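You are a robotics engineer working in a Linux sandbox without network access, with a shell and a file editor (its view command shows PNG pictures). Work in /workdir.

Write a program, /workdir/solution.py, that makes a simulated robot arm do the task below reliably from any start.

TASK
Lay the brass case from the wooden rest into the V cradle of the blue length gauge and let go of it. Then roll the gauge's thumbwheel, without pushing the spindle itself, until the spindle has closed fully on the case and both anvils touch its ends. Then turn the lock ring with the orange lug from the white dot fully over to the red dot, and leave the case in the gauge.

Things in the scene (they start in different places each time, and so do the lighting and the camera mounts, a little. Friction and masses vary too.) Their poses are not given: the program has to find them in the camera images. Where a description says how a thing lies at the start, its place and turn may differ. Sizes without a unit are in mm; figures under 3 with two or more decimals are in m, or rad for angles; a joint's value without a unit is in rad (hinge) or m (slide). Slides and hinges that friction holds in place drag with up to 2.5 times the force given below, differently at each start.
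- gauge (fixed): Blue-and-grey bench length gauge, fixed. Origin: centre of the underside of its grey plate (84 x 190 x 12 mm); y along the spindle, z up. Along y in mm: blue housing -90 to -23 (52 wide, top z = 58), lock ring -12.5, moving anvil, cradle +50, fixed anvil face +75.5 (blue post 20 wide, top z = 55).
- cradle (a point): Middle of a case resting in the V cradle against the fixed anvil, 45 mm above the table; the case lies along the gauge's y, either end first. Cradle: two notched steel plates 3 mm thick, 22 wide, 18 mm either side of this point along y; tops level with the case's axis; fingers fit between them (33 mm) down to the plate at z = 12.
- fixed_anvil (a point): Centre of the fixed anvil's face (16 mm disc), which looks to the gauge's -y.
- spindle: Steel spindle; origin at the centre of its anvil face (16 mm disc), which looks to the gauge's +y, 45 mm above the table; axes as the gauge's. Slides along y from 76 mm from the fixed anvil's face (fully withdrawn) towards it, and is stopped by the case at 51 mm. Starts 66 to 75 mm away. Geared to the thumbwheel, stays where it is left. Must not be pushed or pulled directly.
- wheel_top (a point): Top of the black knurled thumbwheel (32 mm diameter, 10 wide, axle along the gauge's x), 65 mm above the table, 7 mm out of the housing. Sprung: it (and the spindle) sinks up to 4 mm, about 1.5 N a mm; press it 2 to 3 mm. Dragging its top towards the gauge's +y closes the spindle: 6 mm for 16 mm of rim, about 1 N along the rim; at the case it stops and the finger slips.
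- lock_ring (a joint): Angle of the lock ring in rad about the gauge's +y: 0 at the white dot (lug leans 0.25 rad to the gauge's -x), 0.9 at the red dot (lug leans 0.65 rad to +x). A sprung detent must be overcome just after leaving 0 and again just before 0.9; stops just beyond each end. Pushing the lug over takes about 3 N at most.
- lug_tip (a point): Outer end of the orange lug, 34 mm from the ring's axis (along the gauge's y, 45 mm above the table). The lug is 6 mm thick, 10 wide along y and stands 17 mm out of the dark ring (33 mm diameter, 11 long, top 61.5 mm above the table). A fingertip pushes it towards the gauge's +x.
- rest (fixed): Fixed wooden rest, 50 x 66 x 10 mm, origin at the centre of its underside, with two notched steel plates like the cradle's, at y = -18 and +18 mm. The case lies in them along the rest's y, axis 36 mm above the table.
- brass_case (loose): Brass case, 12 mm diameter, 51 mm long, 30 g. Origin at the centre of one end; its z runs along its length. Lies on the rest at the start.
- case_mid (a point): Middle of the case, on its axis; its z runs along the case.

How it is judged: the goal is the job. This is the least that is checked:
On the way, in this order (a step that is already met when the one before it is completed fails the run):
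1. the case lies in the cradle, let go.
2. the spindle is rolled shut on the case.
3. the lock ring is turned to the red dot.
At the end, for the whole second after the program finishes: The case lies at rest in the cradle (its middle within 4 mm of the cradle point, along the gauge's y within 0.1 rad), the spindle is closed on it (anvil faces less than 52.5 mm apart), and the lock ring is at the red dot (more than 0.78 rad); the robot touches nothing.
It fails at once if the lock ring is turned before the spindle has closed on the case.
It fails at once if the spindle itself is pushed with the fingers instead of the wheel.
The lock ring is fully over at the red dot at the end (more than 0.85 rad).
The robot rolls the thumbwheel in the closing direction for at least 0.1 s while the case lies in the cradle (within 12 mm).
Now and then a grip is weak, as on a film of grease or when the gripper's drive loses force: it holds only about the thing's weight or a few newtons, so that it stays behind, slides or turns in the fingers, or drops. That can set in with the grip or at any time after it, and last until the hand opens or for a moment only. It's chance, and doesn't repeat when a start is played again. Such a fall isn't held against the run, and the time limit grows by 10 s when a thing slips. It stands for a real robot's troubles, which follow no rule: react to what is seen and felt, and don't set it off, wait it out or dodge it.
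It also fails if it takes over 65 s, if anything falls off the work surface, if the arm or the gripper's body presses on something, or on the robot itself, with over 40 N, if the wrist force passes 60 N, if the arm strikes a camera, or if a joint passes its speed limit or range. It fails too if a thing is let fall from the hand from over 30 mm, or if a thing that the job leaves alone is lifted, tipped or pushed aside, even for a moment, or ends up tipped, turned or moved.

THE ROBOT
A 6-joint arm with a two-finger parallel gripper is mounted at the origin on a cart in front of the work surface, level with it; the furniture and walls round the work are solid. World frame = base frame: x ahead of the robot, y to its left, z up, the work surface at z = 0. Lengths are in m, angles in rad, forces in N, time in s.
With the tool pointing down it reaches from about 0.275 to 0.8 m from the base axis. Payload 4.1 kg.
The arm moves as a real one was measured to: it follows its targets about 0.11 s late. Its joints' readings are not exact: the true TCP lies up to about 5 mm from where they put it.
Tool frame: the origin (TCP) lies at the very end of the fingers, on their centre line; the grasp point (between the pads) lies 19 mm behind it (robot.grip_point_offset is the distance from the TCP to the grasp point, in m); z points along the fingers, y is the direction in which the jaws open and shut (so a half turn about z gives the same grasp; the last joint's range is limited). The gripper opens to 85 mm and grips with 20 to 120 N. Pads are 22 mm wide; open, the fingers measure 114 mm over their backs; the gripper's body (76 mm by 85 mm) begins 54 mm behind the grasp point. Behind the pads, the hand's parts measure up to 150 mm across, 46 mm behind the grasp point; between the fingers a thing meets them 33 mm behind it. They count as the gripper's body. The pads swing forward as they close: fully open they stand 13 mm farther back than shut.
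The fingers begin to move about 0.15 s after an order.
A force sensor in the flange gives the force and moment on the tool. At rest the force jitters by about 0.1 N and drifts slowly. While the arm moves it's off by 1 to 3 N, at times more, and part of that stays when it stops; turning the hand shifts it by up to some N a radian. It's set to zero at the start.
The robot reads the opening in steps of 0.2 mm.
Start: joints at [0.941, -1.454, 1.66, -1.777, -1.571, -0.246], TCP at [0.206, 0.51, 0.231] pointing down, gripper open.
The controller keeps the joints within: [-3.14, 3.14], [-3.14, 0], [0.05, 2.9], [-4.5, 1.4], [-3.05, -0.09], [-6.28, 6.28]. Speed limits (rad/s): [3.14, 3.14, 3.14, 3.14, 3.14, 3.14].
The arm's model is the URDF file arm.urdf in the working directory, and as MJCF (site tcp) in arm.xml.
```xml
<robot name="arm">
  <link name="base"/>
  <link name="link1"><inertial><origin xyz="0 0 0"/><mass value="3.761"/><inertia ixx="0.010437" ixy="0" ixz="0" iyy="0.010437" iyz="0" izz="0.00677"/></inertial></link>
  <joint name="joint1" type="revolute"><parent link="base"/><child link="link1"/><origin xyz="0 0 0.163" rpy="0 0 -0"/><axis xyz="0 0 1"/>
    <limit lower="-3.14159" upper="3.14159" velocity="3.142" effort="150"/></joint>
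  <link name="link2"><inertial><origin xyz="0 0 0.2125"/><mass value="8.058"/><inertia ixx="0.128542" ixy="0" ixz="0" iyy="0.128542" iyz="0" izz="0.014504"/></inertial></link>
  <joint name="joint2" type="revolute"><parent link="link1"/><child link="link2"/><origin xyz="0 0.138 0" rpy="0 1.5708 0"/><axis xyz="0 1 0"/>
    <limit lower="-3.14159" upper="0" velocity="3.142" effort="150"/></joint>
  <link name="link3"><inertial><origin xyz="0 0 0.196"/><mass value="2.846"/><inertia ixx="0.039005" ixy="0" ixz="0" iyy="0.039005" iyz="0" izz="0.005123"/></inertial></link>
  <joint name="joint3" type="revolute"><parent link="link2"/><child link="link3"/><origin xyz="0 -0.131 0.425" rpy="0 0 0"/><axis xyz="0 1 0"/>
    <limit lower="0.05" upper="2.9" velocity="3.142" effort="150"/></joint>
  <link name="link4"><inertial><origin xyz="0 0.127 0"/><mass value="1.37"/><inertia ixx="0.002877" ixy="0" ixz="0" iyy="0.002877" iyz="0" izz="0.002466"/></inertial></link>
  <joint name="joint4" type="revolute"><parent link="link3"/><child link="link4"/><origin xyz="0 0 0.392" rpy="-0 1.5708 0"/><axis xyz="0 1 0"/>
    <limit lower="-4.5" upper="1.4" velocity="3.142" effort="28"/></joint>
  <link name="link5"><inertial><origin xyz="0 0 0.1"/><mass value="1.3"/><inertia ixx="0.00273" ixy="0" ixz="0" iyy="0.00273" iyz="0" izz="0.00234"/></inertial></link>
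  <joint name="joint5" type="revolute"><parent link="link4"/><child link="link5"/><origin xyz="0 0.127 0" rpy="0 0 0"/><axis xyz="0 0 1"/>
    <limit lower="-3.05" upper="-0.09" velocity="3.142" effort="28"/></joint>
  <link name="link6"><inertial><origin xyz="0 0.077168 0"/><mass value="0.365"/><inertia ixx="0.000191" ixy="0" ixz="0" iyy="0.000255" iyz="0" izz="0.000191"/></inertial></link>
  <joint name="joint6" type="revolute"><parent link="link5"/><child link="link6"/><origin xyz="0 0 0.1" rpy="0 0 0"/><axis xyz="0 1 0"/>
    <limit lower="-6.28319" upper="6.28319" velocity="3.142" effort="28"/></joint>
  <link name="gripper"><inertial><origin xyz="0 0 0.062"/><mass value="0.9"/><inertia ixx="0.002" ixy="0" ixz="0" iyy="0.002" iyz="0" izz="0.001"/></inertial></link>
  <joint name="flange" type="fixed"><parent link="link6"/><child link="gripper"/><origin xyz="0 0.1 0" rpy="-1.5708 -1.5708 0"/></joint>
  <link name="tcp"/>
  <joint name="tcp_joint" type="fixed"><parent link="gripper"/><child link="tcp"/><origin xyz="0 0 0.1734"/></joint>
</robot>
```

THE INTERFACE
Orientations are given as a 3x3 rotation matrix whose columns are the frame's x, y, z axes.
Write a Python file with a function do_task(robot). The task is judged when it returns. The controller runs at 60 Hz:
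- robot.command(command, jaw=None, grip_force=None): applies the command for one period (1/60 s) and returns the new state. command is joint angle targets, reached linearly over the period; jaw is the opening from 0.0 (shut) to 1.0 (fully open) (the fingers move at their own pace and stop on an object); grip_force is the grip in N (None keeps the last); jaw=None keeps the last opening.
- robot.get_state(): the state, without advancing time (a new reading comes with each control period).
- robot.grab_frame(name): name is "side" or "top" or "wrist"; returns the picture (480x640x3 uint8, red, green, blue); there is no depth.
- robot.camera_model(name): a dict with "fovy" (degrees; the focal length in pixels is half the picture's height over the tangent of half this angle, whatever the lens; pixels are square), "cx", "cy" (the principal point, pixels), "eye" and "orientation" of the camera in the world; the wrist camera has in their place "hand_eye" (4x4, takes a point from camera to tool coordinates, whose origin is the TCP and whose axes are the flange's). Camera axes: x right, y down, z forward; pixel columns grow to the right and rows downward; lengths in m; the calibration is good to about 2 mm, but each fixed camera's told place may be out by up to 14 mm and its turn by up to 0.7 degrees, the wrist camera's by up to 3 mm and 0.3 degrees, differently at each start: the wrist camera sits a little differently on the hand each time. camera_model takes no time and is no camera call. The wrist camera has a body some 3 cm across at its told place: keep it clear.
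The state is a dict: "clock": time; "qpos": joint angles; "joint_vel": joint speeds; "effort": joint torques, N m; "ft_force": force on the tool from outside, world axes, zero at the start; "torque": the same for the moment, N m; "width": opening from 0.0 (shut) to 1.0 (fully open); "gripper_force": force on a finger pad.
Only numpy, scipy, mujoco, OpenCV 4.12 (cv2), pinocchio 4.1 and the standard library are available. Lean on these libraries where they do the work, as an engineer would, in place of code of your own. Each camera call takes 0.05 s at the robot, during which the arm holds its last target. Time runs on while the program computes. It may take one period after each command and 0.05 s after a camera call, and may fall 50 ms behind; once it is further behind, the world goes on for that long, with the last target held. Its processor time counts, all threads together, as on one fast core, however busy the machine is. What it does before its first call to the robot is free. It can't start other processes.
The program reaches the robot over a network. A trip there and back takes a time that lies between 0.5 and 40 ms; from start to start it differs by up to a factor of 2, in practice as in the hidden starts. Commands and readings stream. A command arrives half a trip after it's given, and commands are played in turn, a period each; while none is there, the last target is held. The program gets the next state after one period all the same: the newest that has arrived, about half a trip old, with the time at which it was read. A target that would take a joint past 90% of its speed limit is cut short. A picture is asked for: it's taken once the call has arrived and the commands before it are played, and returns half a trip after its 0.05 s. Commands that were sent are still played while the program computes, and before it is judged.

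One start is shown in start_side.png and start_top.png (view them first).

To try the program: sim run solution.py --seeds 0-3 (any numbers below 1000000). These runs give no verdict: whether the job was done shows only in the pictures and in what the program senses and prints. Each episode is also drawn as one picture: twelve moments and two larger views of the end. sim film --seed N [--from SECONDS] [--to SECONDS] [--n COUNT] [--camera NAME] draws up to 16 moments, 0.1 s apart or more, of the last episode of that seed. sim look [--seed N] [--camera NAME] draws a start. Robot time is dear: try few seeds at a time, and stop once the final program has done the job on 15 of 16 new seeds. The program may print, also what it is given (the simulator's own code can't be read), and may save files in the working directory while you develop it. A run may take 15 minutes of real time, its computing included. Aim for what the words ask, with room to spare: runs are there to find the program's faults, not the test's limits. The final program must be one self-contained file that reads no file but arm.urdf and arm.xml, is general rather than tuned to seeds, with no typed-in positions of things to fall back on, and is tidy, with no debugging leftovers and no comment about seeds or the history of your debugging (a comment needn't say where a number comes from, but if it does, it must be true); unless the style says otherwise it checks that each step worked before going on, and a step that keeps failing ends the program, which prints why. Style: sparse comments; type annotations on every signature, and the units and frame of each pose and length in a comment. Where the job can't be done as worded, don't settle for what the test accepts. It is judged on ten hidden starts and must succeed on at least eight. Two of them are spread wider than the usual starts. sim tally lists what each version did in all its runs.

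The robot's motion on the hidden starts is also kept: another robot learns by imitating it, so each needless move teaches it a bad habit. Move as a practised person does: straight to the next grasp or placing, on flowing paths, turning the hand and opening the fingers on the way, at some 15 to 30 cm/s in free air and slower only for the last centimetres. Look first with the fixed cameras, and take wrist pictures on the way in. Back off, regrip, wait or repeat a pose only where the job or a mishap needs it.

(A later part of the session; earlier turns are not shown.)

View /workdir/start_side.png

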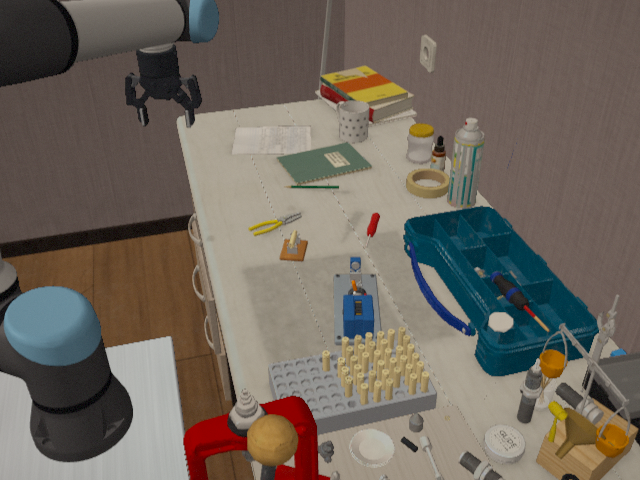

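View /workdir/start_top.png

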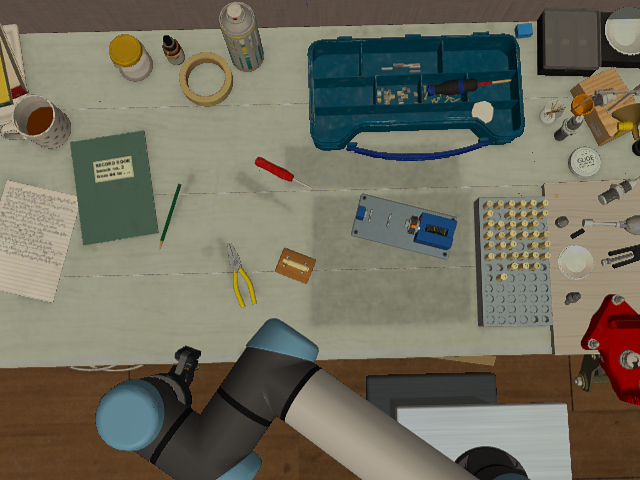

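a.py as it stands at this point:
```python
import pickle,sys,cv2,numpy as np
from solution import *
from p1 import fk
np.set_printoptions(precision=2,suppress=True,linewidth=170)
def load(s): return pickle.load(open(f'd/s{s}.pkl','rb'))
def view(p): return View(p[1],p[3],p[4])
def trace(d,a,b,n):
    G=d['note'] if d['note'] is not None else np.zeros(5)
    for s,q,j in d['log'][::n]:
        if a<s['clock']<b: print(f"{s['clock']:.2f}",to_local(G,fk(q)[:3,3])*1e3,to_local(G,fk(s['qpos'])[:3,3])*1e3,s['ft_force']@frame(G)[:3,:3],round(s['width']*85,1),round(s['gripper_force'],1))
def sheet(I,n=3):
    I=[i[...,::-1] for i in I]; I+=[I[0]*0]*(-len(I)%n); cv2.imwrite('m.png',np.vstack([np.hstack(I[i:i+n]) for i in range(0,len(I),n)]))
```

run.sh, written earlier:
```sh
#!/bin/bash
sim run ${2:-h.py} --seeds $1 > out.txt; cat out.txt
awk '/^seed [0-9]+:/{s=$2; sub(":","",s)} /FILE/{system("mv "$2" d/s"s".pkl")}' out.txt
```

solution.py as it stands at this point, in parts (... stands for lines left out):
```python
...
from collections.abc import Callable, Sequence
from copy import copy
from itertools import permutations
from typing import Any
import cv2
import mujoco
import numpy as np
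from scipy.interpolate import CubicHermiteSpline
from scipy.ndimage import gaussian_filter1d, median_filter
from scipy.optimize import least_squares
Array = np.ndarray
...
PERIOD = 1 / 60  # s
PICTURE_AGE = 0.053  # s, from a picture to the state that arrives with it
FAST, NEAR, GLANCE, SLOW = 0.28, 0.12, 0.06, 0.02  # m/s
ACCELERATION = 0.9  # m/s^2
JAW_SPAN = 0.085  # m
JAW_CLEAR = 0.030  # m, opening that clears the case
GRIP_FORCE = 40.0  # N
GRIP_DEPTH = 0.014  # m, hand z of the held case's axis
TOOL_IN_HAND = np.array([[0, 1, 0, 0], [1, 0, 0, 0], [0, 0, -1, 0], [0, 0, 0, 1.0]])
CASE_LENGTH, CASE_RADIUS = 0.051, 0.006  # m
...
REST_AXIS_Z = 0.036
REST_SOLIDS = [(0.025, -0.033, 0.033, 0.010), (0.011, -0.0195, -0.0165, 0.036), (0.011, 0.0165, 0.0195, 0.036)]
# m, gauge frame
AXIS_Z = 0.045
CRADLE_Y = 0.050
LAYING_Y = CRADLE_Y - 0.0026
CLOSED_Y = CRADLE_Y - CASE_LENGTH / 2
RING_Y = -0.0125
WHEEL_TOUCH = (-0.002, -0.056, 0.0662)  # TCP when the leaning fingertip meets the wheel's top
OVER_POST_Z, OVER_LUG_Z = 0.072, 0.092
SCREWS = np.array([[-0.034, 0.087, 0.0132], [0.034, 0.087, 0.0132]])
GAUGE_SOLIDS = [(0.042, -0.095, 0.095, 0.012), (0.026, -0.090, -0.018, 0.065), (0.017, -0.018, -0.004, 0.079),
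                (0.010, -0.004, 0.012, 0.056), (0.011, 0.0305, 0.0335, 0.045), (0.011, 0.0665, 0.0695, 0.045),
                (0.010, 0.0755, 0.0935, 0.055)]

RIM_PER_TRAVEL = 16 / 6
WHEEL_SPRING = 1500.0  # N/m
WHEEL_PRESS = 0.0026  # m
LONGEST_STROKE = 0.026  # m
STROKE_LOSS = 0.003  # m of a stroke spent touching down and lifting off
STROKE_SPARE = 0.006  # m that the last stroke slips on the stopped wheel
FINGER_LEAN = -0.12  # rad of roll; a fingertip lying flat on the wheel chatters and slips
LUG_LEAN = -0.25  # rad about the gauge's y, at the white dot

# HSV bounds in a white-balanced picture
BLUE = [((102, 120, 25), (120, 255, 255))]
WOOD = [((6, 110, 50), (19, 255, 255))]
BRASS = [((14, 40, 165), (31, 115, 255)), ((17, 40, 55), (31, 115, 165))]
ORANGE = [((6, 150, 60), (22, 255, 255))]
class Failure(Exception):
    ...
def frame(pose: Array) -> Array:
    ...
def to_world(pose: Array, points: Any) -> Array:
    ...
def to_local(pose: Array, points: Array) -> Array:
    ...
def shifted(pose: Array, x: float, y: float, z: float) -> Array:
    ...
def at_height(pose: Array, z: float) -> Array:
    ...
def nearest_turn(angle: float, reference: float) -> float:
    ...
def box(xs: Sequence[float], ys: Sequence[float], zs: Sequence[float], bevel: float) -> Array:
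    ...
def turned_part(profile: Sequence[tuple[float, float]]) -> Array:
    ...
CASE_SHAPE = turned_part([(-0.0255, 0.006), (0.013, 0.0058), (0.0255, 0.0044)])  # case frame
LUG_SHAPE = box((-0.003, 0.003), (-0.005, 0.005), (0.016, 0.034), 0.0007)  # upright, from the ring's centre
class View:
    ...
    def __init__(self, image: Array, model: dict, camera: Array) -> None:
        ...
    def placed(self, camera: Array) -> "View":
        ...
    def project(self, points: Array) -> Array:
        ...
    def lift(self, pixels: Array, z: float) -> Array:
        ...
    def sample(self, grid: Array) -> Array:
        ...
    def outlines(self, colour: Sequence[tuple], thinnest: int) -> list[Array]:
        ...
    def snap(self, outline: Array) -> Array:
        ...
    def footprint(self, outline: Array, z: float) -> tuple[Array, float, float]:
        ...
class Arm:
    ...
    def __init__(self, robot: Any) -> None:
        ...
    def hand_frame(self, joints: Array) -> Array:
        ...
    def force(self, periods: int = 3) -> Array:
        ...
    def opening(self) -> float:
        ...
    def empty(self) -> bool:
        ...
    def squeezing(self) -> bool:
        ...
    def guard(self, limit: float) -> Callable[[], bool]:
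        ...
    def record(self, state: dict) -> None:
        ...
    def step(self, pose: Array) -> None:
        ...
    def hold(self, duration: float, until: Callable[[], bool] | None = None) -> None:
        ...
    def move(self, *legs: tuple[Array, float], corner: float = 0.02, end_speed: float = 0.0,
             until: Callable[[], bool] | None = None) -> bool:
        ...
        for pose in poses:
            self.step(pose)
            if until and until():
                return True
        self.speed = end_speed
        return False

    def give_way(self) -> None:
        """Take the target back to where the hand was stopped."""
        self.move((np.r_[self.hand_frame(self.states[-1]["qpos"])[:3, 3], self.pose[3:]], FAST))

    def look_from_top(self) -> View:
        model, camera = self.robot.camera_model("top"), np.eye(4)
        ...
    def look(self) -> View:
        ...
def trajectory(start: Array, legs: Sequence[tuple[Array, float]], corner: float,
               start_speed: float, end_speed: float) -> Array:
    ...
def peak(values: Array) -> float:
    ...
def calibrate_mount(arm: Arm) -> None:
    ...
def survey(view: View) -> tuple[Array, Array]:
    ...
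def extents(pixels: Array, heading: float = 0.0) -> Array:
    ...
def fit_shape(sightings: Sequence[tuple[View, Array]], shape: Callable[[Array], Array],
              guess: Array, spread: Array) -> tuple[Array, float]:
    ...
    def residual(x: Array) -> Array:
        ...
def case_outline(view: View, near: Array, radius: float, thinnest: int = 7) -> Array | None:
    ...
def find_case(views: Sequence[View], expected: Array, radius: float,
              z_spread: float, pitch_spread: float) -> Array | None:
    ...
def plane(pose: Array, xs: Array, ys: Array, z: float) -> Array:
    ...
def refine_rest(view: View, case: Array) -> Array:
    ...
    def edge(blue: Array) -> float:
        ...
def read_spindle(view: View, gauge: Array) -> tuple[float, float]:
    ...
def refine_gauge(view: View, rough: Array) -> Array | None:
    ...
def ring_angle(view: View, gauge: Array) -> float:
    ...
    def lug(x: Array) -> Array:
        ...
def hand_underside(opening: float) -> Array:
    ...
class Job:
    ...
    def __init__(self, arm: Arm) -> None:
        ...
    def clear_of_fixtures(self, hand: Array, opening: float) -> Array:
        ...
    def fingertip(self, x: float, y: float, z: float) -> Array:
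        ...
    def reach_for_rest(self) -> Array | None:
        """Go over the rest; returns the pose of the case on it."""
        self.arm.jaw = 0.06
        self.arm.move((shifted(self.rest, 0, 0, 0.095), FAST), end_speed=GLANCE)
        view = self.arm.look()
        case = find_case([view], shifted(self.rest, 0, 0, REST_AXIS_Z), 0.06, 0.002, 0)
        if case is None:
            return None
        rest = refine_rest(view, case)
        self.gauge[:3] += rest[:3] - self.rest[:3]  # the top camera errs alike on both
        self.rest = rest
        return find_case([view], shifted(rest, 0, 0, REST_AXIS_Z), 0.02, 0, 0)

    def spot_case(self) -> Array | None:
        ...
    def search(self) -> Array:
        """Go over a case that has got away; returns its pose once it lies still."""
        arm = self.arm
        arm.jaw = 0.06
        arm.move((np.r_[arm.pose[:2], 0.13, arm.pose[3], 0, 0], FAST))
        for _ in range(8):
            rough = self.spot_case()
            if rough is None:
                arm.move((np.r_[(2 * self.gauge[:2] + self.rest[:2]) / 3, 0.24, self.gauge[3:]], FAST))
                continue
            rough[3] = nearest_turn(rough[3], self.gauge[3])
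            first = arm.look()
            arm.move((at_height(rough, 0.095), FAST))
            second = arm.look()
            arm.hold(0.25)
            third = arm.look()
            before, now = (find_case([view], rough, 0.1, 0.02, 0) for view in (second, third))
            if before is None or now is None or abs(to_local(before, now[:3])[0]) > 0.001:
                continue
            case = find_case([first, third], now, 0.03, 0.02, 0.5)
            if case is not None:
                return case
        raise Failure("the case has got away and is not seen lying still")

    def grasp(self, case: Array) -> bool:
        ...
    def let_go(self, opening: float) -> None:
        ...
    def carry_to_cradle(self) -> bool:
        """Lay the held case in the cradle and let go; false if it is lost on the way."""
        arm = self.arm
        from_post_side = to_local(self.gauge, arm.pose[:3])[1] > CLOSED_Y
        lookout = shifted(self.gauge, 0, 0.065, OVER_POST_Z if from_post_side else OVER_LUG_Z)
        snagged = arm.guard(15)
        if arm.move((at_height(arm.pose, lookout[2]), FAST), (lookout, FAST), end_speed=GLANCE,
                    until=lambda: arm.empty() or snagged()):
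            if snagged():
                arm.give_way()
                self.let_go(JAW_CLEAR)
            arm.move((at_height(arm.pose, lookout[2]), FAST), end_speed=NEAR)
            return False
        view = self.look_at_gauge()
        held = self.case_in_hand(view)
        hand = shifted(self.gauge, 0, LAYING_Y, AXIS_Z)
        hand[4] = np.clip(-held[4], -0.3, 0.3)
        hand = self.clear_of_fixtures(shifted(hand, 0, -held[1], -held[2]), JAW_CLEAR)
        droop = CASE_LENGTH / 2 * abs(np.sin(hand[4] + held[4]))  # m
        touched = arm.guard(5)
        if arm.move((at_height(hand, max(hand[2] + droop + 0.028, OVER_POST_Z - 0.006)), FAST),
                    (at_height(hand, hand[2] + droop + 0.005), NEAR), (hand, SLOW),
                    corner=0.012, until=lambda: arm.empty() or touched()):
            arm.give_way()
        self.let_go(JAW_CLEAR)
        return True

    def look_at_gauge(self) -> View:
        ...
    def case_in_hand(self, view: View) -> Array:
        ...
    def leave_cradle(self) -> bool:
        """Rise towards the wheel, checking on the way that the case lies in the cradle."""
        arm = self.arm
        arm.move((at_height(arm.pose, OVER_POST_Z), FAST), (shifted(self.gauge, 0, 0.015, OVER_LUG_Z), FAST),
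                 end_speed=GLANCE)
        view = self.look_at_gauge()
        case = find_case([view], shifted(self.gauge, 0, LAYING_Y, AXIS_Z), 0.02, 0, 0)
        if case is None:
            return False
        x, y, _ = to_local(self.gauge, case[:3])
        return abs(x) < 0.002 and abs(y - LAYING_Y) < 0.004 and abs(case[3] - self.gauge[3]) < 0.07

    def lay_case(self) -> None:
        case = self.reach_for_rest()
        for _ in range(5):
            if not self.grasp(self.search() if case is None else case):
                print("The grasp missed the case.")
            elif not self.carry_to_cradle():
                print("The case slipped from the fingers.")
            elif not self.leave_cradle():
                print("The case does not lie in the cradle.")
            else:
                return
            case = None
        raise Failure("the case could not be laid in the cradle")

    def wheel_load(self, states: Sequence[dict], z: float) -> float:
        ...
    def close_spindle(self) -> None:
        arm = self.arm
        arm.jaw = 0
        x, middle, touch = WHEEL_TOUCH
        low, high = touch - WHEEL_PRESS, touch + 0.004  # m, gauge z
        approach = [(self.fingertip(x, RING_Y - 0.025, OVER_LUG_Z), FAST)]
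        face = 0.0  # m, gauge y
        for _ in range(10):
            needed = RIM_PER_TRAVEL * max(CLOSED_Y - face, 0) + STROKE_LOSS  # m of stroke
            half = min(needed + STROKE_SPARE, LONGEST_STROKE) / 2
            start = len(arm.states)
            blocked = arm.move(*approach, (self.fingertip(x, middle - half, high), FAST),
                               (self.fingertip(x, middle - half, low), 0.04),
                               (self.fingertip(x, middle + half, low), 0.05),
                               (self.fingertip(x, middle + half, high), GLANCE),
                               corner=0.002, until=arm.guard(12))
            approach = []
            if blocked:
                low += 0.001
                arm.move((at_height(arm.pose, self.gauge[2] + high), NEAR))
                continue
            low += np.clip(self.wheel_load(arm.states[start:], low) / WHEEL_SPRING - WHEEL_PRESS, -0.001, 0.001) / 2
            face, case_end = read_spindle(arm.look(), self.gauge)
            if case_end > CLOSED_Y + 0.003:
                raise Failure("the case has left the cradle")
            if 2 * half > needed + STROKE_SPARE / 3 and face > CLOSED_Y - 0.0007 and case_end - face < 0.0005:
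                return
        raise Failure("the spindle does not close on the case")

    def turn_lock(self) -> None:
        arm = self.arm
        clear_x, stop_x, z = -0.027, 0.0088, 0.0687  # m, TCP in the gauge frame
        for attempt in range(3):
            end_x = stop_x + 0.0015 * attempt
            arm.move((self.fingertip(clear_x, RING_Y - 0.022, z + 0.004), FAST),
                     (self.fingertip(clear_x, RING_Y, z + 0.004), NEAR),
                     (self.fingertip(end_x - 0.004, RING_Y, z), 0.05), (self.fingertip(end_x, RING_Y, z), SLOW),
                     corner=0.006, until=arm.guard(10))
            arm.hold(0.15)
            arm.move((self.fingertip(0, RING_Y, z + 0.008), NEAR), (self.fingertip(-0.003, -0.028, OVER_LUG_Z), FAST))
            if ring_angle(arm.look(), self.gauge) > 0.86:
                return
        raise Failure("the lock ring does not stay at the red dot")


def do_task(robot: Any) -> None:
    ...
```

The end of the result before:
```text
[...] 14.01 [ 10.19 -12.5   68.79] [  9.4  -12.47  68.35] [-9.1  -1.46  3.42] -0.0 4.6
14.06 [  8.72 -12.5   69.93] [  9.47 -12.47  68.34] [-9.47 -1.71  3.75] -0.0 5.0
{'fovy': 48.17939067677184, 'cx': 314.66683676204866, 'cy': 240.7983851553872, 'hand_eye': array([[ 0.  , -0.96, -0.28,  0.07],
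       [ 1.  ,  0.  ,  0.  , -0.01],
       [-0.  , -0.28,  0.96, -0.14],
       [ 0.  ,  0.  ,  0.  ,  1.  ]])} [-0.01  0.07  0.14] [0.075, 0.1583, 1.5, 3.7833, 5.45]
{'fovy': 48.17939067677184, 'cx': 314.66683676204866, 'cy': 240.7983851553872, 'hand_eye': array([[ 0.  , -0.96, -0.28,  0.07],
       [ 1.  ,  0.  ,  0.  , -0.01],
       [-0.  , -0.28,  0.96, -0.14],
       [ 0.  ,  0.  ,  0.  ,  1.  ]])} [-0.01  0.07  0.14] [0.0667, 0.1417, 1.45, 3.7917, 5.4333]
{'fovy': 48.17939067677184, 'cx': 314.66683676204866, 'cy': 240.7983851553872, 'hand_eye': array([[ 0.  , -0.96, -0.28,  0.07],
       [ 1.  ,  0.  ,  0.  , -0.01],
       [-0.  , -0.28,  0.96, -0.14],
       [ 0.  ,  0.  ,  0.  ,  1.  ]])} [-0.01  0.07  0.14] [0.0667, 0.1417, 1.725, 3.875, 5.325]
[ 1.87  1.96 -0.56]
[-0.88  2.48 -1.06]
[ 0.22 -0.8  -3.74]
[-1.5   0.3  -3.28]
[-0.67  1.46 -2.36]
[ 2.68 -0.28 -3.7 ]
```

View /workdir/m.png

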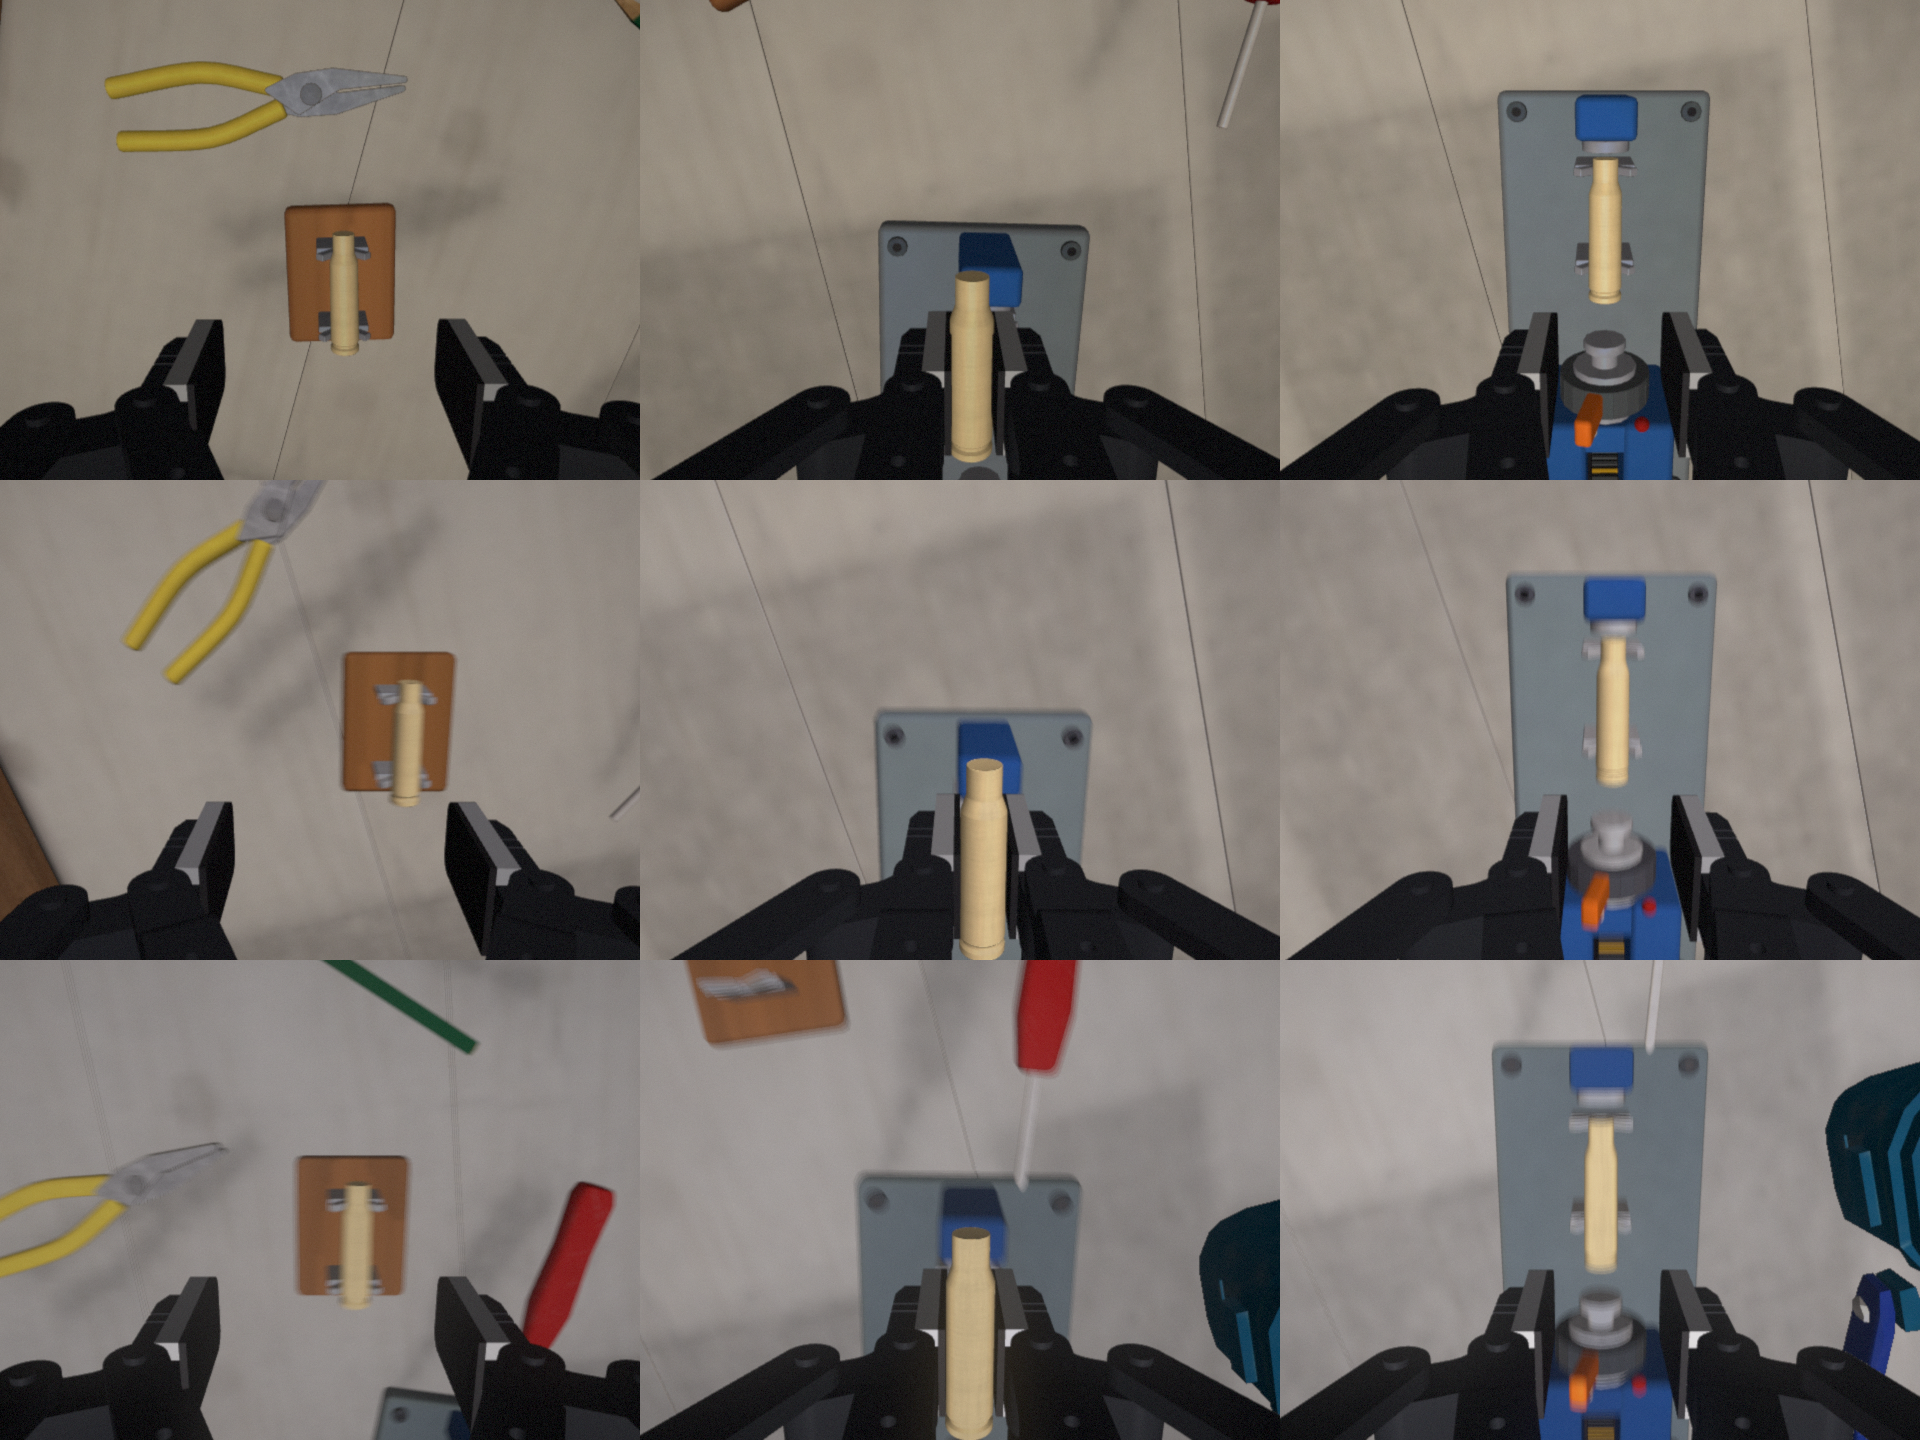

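```bash
cd /workdir; python - <<'E'
s=open('solution.py').read()
def rep(a,b,n=1):
    global s
    assert s.count(a)==n,(a,s.count(a))
    s=s.replace(a,b)
rep("    def give_way(",'''    def ease_down(self, *poses: Array, until: Callable[[], bool] | None = None) -> bool:
        """Flow through hand poses and sink into the last one slowly enough for a sharp picture."""
        *route, end = poses
        legs = [(pose, FAST) for pose in (*route, at_height(end, end[2] + 0.004))]
        return (self.move(*legs, end_speed=SLOW, until=until)
                or self.move((end, SLOW), end_speed=SLOW, until=until))

    def give_way(''')
rep("self.arm.move((shifted(self.rest, 0, 0, 0.095), FAST), end_speed=GLANCE)","self.arm.ease_down(shifted(self.rest, 0, 0, 0.09))")
rep('''arm.move((at_height(arm.pose, lookout[2]), FAST), (lookout, FAST), end_speed=GLANCE,
                    until=''','''arm.ease_down(at_height(arm.pose, lookout[2]), lookout, until=''')
rep("0, 0.065, OVER_POST_Z if","0, CRADLE_Y + 0.005, OVER_POST_Z if")
rep("0.072, 0.092","0.070, 0.092")
rep("max(hand[2] + droop + 0.028, OVER_POST_Z - 0.006)","hand[2] + droop + 0.028")
rep("arm.move((np.r_[arm.pose[:2], 0.13, arm.pose[3], 0, 0], FAST))","arm.move((np.r_[arm.pose[:2], 0.13, arm.pose[3], 0, 0], FAST))\n        arm.hold(0.15)")
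rep("arm.move((at_height(rough, 0.095), FAST))","arm.ease_down(at_height(rough, OVER_LUG_Z))")
a=s.index("        view = self.look_at_gauge()\n        case = find_case([view], shifted(self.gauge, 0, LAYING_Y"); b=s.index("    def lay_case")
s=s[:a]+'''        return self.case_in_cradle() or self.case_in_cradle()  # the first picture may be blurred

    def case_in_cradle(self) -> bool:
        case = find_case([self.arm.look()], shifted(self.gauge, 0, LAYING_Y, AXIS_Z), 0.02, 0, 0)
        if case is None:
            return False
        x, y, _ = to_local(self.gauge, case[:3])
        return bool(abs(x) < 0.002 and abs(y - LAYING_Y) < 0.0045 and abs(case[3] - self.gauge[3]) < 0.07)

'''+s[b:]
rep("STROKE_LOSS = 0.003","STROKE_LOSS = 0.005"); rep("STROKE_SPARE = 0.006","STROKE_SPARE = 0.005")
rep("            face, case_end = read","            unhindered = face + (2 * half - STROKE_LOSS) / RIM_PER_TRAVEL  # m, gauge y\n            face, case_end = read")
rep("if 2 * half > needed + STROKE_SPARE / 3 and face > CLOSED_Y - 0.0007 and","if CLOSED_Y - 0.0009 < face < unhindered - 0.0007 and")
rep("-0.027, 0.0088, 0.0687","-0.034, 0.0055, 0.0657")
rep("(clear_x, RING_Y, z + 0.004)","(clear_x, RING_Y, z)")
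rep("GLANCE","GENTLE",s.count("GLANCE"))
open('solution.py','w').write(s)
E
./run.sh 11,15,13 | grep -v -e drawn -e FILE; python -c "
from a import *
for i in (11,15,13):
  d=load(i);t=d['pics'][-1][2];trace(d,t-1.55,t-.3,3);print()"
```

```text
seed 11: ran (12.81 s)
  peaks (forces smoothed over 0.04 s; joint_speed as a share of its limit): {'wrist_N': 6.89, 'joint_speed': 0.18}
  printed:
    1.72 reach_for_rest (array([-0.1,  0.5, 36. ]), array([ 438.3,  405.8,    0.2, -306.7]), array([ 455.4,  153.1,    0.2, -279.2]))
    4.29 case_in_hand [ 0.2 -0.1 14.   7.1  0.   0. ]
    5.75 leave_cradle (True, array([ 454.2,  150.3,    0.6, -288.1]), array([-0.2, 46.6, 45. ]))
    7.27 wheel_load (3.3, 63.6)
    7.34 read_spindle [15.7 22.8]
    8.47 wheel_load (3.0, np.float64(63.4))
    8.55 read_spindle [24.3 24.3]
    9.33 wheel_load (4.7, np.float64(63.1))
    9.41 read_spindle [25. 25.]
    11.50 ring_angle 888.8
seed 15: ran (12.92 s)
  peaks (forces smoothed over 0.04 s; joint_speed as a share of its limit): {'wrist_N': 6.65, 'joint_speed': 0.21}
  printed:
    1.98 reach_for_rest (array([ 0.2,  2.1, 36. ]), array([ 515.3,  443.1,    1. , -133. ]), array([ 539.2,  252.7,    1. , -276.2]))
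    4.34 case_in_hand [ 0.1  0.6 14.   2.3  0.   0. ]
    5.81 leave_cradle (True, array([ 537.2,  253.5,    0.8, -278. ]), array([ 0.1, 44.7, 45. ]))
    7.33 wheel_load (3.7, 63.6)
    7.41 read_spindle [15.8 22.8]
    8.54 wheel_load (3.7, np.float64(63.5))
    8.62 read_spindle [23.9 23.9]
    9.43 wheel_load (4.3, np.float64(63.5))
    9.51 read_spindle [25.2 25.2]
    11.61 ring_angle 906.9
seed 13: ran (13.12 s)
  peaks (forces smoothed over 0.04 s; joint_speed as a share of its limit): {'wrist_N': 5.37, 'joint_speed': 0.28}
  printed:
    1.70 reach_for_rest (array([-0.1,  2.1, 36. ]), array([ 401.4,  397.6,    0.5, -403.5]), array([ 474.7,  160.9,    0.5, -149.8]))
    4.29 case_in_hand [ 0.2  0.2 14.   5.3  0.   0. ]
    5.73 leave_cradle (True, array([ 474.5,  162.2,    1. , -148.6]), array([-0.2, 48. , 45. ]))
    7.25 wheel_load (2.5, 63.6)
    7.33 read_spindle [11.1 22.7]
    8.47 wheel_load (2.8, np.float64(63.1))
    8.56 read_spindle [19.5 22.8]
    9.66 wheel_load (3.5, np.float64(62.8))
    9.74 read_spindle [24.4 24.4]
    11.82 ring_angle 880.4
3 run
9.96 [-32.48 -13.95  65.96] [-33.27 -25.39  68.08] [-0.76 -0.1   0.88] 0.0 0.0
10.01 [-29.59 -12.62  65.72] [-33.45 -20.49  67.23] [-0.82  0.87  0.18] 0.0 0.0
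10.06 [-26.95 -12.5   65.7 ] [-32.64 -16.71  66.53] [-0.59  0.39  0.72] 0.0 0.0
10.11 [-24.45 -12.5   65.7 ] [-30.78 -14.36  66.08] [-0.25  0.89  0.28] 0.0 0.0
10.16 [-21.95 -12.5   65.7 ] [-28.45 -13.24  65.87] [-0.48  0.23  0.87] 0.0 0.0
10.21 [-19.45 -12.5   65.7 ] [-25.99 -12.79  65.77] [ 0.23 -0.47 -0.1 ] 0.0 0.0
10.26 [-16.95 -12.5   65.7 ] [-23.51 -12.61  65.73] [-0.09  0.37  0.48] 0.0 0.0
10.31 [-14.45 -12.5   65.7 ] [-21.05 -12.5   65.75] [-5.21 -1.33  9.88] -0.0 3.7
10.36 [-11.95 -12.5   65.7 ] [-18.52 -12.45  65.82] [-2.39 -0.11  2.12] -0.0 1.0
10.41 [ -9.45 -12.5   65.7 ] [-16.09 -12.44  65.73] [-2.18 -0.13  1.32] -0.0 0.7
10.46 [ -6.95 -12.5   65.7 ] [-13.55 -12.45  65.74] [-1.54  0.5   1.31] -0.0 0.5
10.51 [ -4.45 -12.5   65.7 ] [-11.03 -12.46  65.73] [-0.67  0.69  1.  ] -0.0 0.4
10.56 [ -2.09 -12.5   65.7 ] [ -8.58 -12.46  65.69] [-1.15  0.32 -0.92] -0.0 0.5
10.61 [ -0.05 -12.5   65.7 ] [ -6.2  -12.49  65.59] [-3.25  0.22 -1.38] -0.0 1.0
10.66 [  1.65 -12.5   65.7 ] [ -4.01 -12.5   65.43] [-3.18 -0.06 -1.17] -0.0 1.0
10.71 [  3.  -12.5  65.7] [ -1.84 -12.51  65.42] [-2.85  0.02 -1.06] -0.0 0.8
10.76 [  4.04 -12.5   65.7 ] [  0.16 -12.5   65.51] [-2.18 -0.19 -0.48] -0.0 0.6
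10.81 [  5.04 -12.5   65.7 ] [  1.76 -12.5   65.58] [-1.91 -0.39 -0.65] -0.0 0.5
10.86 [  5.5 -12.5  65.7] [  3.05 -12.5   65.57] [-1.73 -0.44 -0.48] -0.0 0.5
10.91 [  5.5 -12.5  65.7] [  4.15 -12.51  65.57] [-1.49  0.01 -0.38] -0.0 0.4
10.96 [  5.5 -12.5  65.7] [  4.83 -12.5   65.6 ] [-1.3  -0.32  0.01] -0.0 0.4
11.01 [  5.5 -12.5  65.7] [  5.12 -12.51  65.57] [-2.03 -0.41 -0.44] -0.0 0.6
11.06 [  4.86 -12.5   66.63] [  5.22 -12.52  65.55] [-1.95 -0.57 -0.19] -0.0 0.5
11.11 [  2.97 -12.5   69.38] [  5.17 -12.53  65.62] [-1.34 -0.13 -0.69] -0.0 0.3
11.16 [  1.   -13.43  73.08] [  4.75 -12.53  66.41] [-0.01  0.3  -0.19] -0.0 0.0

10.11 [-29.55 -12.62  65.72] [-33.51 -20.41  67.22] [-1.38 -0.16  1.22] 0.0 0.0
10.16 [-26.92 -12.5   65.7 ] [-32.68 -16.62  66.51] [-1.52 -0.4   0.2 ] 0.0 0.0
10.21 [-24.42 -12.5   65.7 ] [-30.79 -14.3   66.07] [-0.7   0.38  0.15] 0.0 0.0
10.26 [-21.92 -12.5   65.7 ] [-28.43 -13.25  65.83] [-0.38  0.1   0.85] 0.0 0.0
10.31 [-19.42 -12.5   65.7 ] [-25.99 -12.75  65.81] [-1.18  0.05  0.11] 0.0 0.0
10.36 [-16.92 -12.5   65.7 ] [-23.5  -12.59  65.72] [-1.36 -0.19 -0.21] 0.0 0.0
10.41 [-14.42 -12.5   65.7 ] [-21.08 -12.5   65.69] [-3.54 -0.54  2.03] -0.0 1.2
10.46 [-11.92 -12.5   65.7 ] [-18.59 -12.46  65.71] [-2.65 -0.46  2.21] -0.0 0.9
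10.51 [ -9.42 -12.5   65.7 ] [-16.07 -12.43  65.74] [-2.31 -0.23  2.7 ] -0.0 0.7
10.56 [ -6.92 -12.5   65.7 ] [-13.55 -12.44  65.75] [-1.71  0.13  1.63] -0.0 0.5
10.61 [ -4.42 -12.5   65.7 ] [-11.01 -12.42  65.77] [-1.58  0.32  1.54] -0.0 0.3
10.66 [ -2.06 -12.5   65.7 ] [ -8.56 -12.44  65.7 ] [-2.1   0.73 -0.55] -0.0 0.4
10.71 [ -0.03 -12.5   65.7 ] [ -6.16 -12.48  65.6 ] [-2.63  0.03 -1.03] -0.0 1.0
10.76 [  1.67 -12.5   65.7 ] [ -3.94 -12.5   65.45] [-2.82  0.04 -1.22] -0.0 1.0
10.81 [  3.02 -12.5   65.7 ] [ -1.79 -12.51  65.43] [-2.56  0.34 -0.78] -0.0 0.8
10.86 [  4.06 -12.5   65.7 ] [  0.17 -12.51  65.47] [-1.89 -0.02 -0.63] -0.0 0.6
10.91 [  5.06 -12.5   65.7 ] [  1.77 -12.51  65.52] [-2.06  0.11 -0.33] -0.0 0.4
10.96 [  5.5 -12.5  65.7] [  3.08 -12.51  65.55] [-2.07 -0.12  0.05] -0.0 0.4
11.01 [  5.5 -12.5  65.7] [  4.18 -12.52  65.59] [-1.67  0.25  0.03] -0.0 0.3
11.06 [  5.5 -12.5  65.7] [  4.89 -12.5   65.62] [-2.18 -0.2  -0.24] -0.0 0.4
11.11 [  5.5 -12.5  65.7] [  5.16 -12.5   65.58] [-2.52  0.04  0.23] -0.0 0.5
11.16 [  4.86 -12.5   66.63] [  5.26 -12.52  65.56] [-2.26 -0.    0.58] -0.0 0.5
11.21 [  2.97 -12.5   69.38] [  5.2  -12.5   65.64] [-1.35  0.09  0.45] -0.0 0.2
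11.26 [  1.   -13.43  73.08] [  4.79 -12.54  66.42] [-0.25  0.29  0.06] -0.0 0.0

10.28 [-32.94 -14.49  66.06] [-33.15 -26.38  68.27] [-1.01 -1.17 -0.27] 0.0 0.0
10.32 [-30.29 -12.77  65.75] [-33.5  -21.48  67.39] [-1.57 -0.91 -0.27] 0.0 0.0
10.38 [-27.53 -12.5   65.7 ] [-32.95 -17.42  66.64] [-1.23 -0.48 -0.25] 0.0 0.0
10.43 [-25.03 -12.5   65.7 ] [-31.26 -14.75  66.17] [-0.7  -1.01 -0.79] 0.0 0.0
10.47 [-22.53 -12.5   65.7 ] [-29.02 -13.41  65.9 ] [-0.45 -0.56  0.24] 0.0 0.0
10.53 [-20.03 -12.5   65.7 ] [-26.58 -12.85  65.78] [-0.87 -0.99  0.35] 0.0 0.0
10.57 [-17.53 -12.5   65.7 ] [-24.07 -12.64  65.73] [-0.19 -0.7  -0.23] 0.0 0.0
10.62 [-15.03 -12.5   65.7 ] [-21.65 -12.54  65.7 ] [-3.61 -1.6   5.86] -0.0 2.6
10.68 [-12.53 -12.5   65.7 ] [-19.05 -12.47  65.84] [-1.65 -0.86  1.76] -0.0 0.7
10.72 [-10.03 -12.5   65.7 ] [-16.6  -12.46  65.78] [-1.73 -0.19  0.68] -0.0 0.6
10.78 [ -7.53 -12.5   65.7 ] [-14.11 -12.47  65.74] [-1.05 -0.22 -0.7 ] -0.0 0.4
10.82 [ -5.03 -12.5   65.7 ] [-11.6  -12.47  65.72] [-0.63 -0.01  0.06] -0.0 0.2
10.88 [ -2.6 -12.5  65.7] [ -9.13 -12.47  65.69] [-1.11 -0.4  -0.56] -0.0 0.3
10.93 [ -0.49 -12.5   65.7 ] [ -6.71 -12.48  65.61] [-1.65 -0.35 -0.34] -0.0 0.5
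10.97 [  1.29 -12.5   65.7 ] [ -4.44 -12.49  65.5 ] [-2.7  -0.31 -1.49] -0.0 0.8
11.03 [  2.73 -12.5   65.7 ] [ -2.21 -12.49  65.5 ] [-2.52  0.14 -1.45] -0.0 0.7
11.07 [  3.81 -12.5   65.7 ] [ -0.2  -12.5   65.54] [-2.2  -0.05 -0.71] -0.0 0.5
11.12 [  4.81 -12.5   65.7 ] [  1.49 -12.5   65.62] [-1.29 -0.6  -0.76] -0.0 0.3
11.18 [  5.5 -12.5  65.7] [  2.86 -12.51  65.63] [-0.79 -0.61 -0.67] -0.0 0.3
11.22 [  5.5 -12.5  65.7] [  4.02 -12.51  65.64] [-0.61 -0.34 -0.15] -0.0 0.2
11.28 [  5.5 -12.5  65.7] [  4.82 -12.51  65.66] [-0.47 -0.39  0.03] -0.0 0.1
11.32 [  5.5 -12.5  65.7] [  5.2  -12.5   65.67] [-1.19 -0.19 -0.43] -0.0 0.3
11.38 [  4.86 -12.5   66.63] [  5.29 -12.5   65.61] [-1.33 -0.51 -0.64] -0.0 0.3
11.43 [  2.97 -12.5   69.38] [  5.24 -12.52  65.68] [-0.47 -0.46 -0.42] -0.0 0.1
11.47 [  1.   -13.43  73.08] [  4.76 -12.5   66.42] [-0.39 -0.48 -0.88] -0.0 0.0
```

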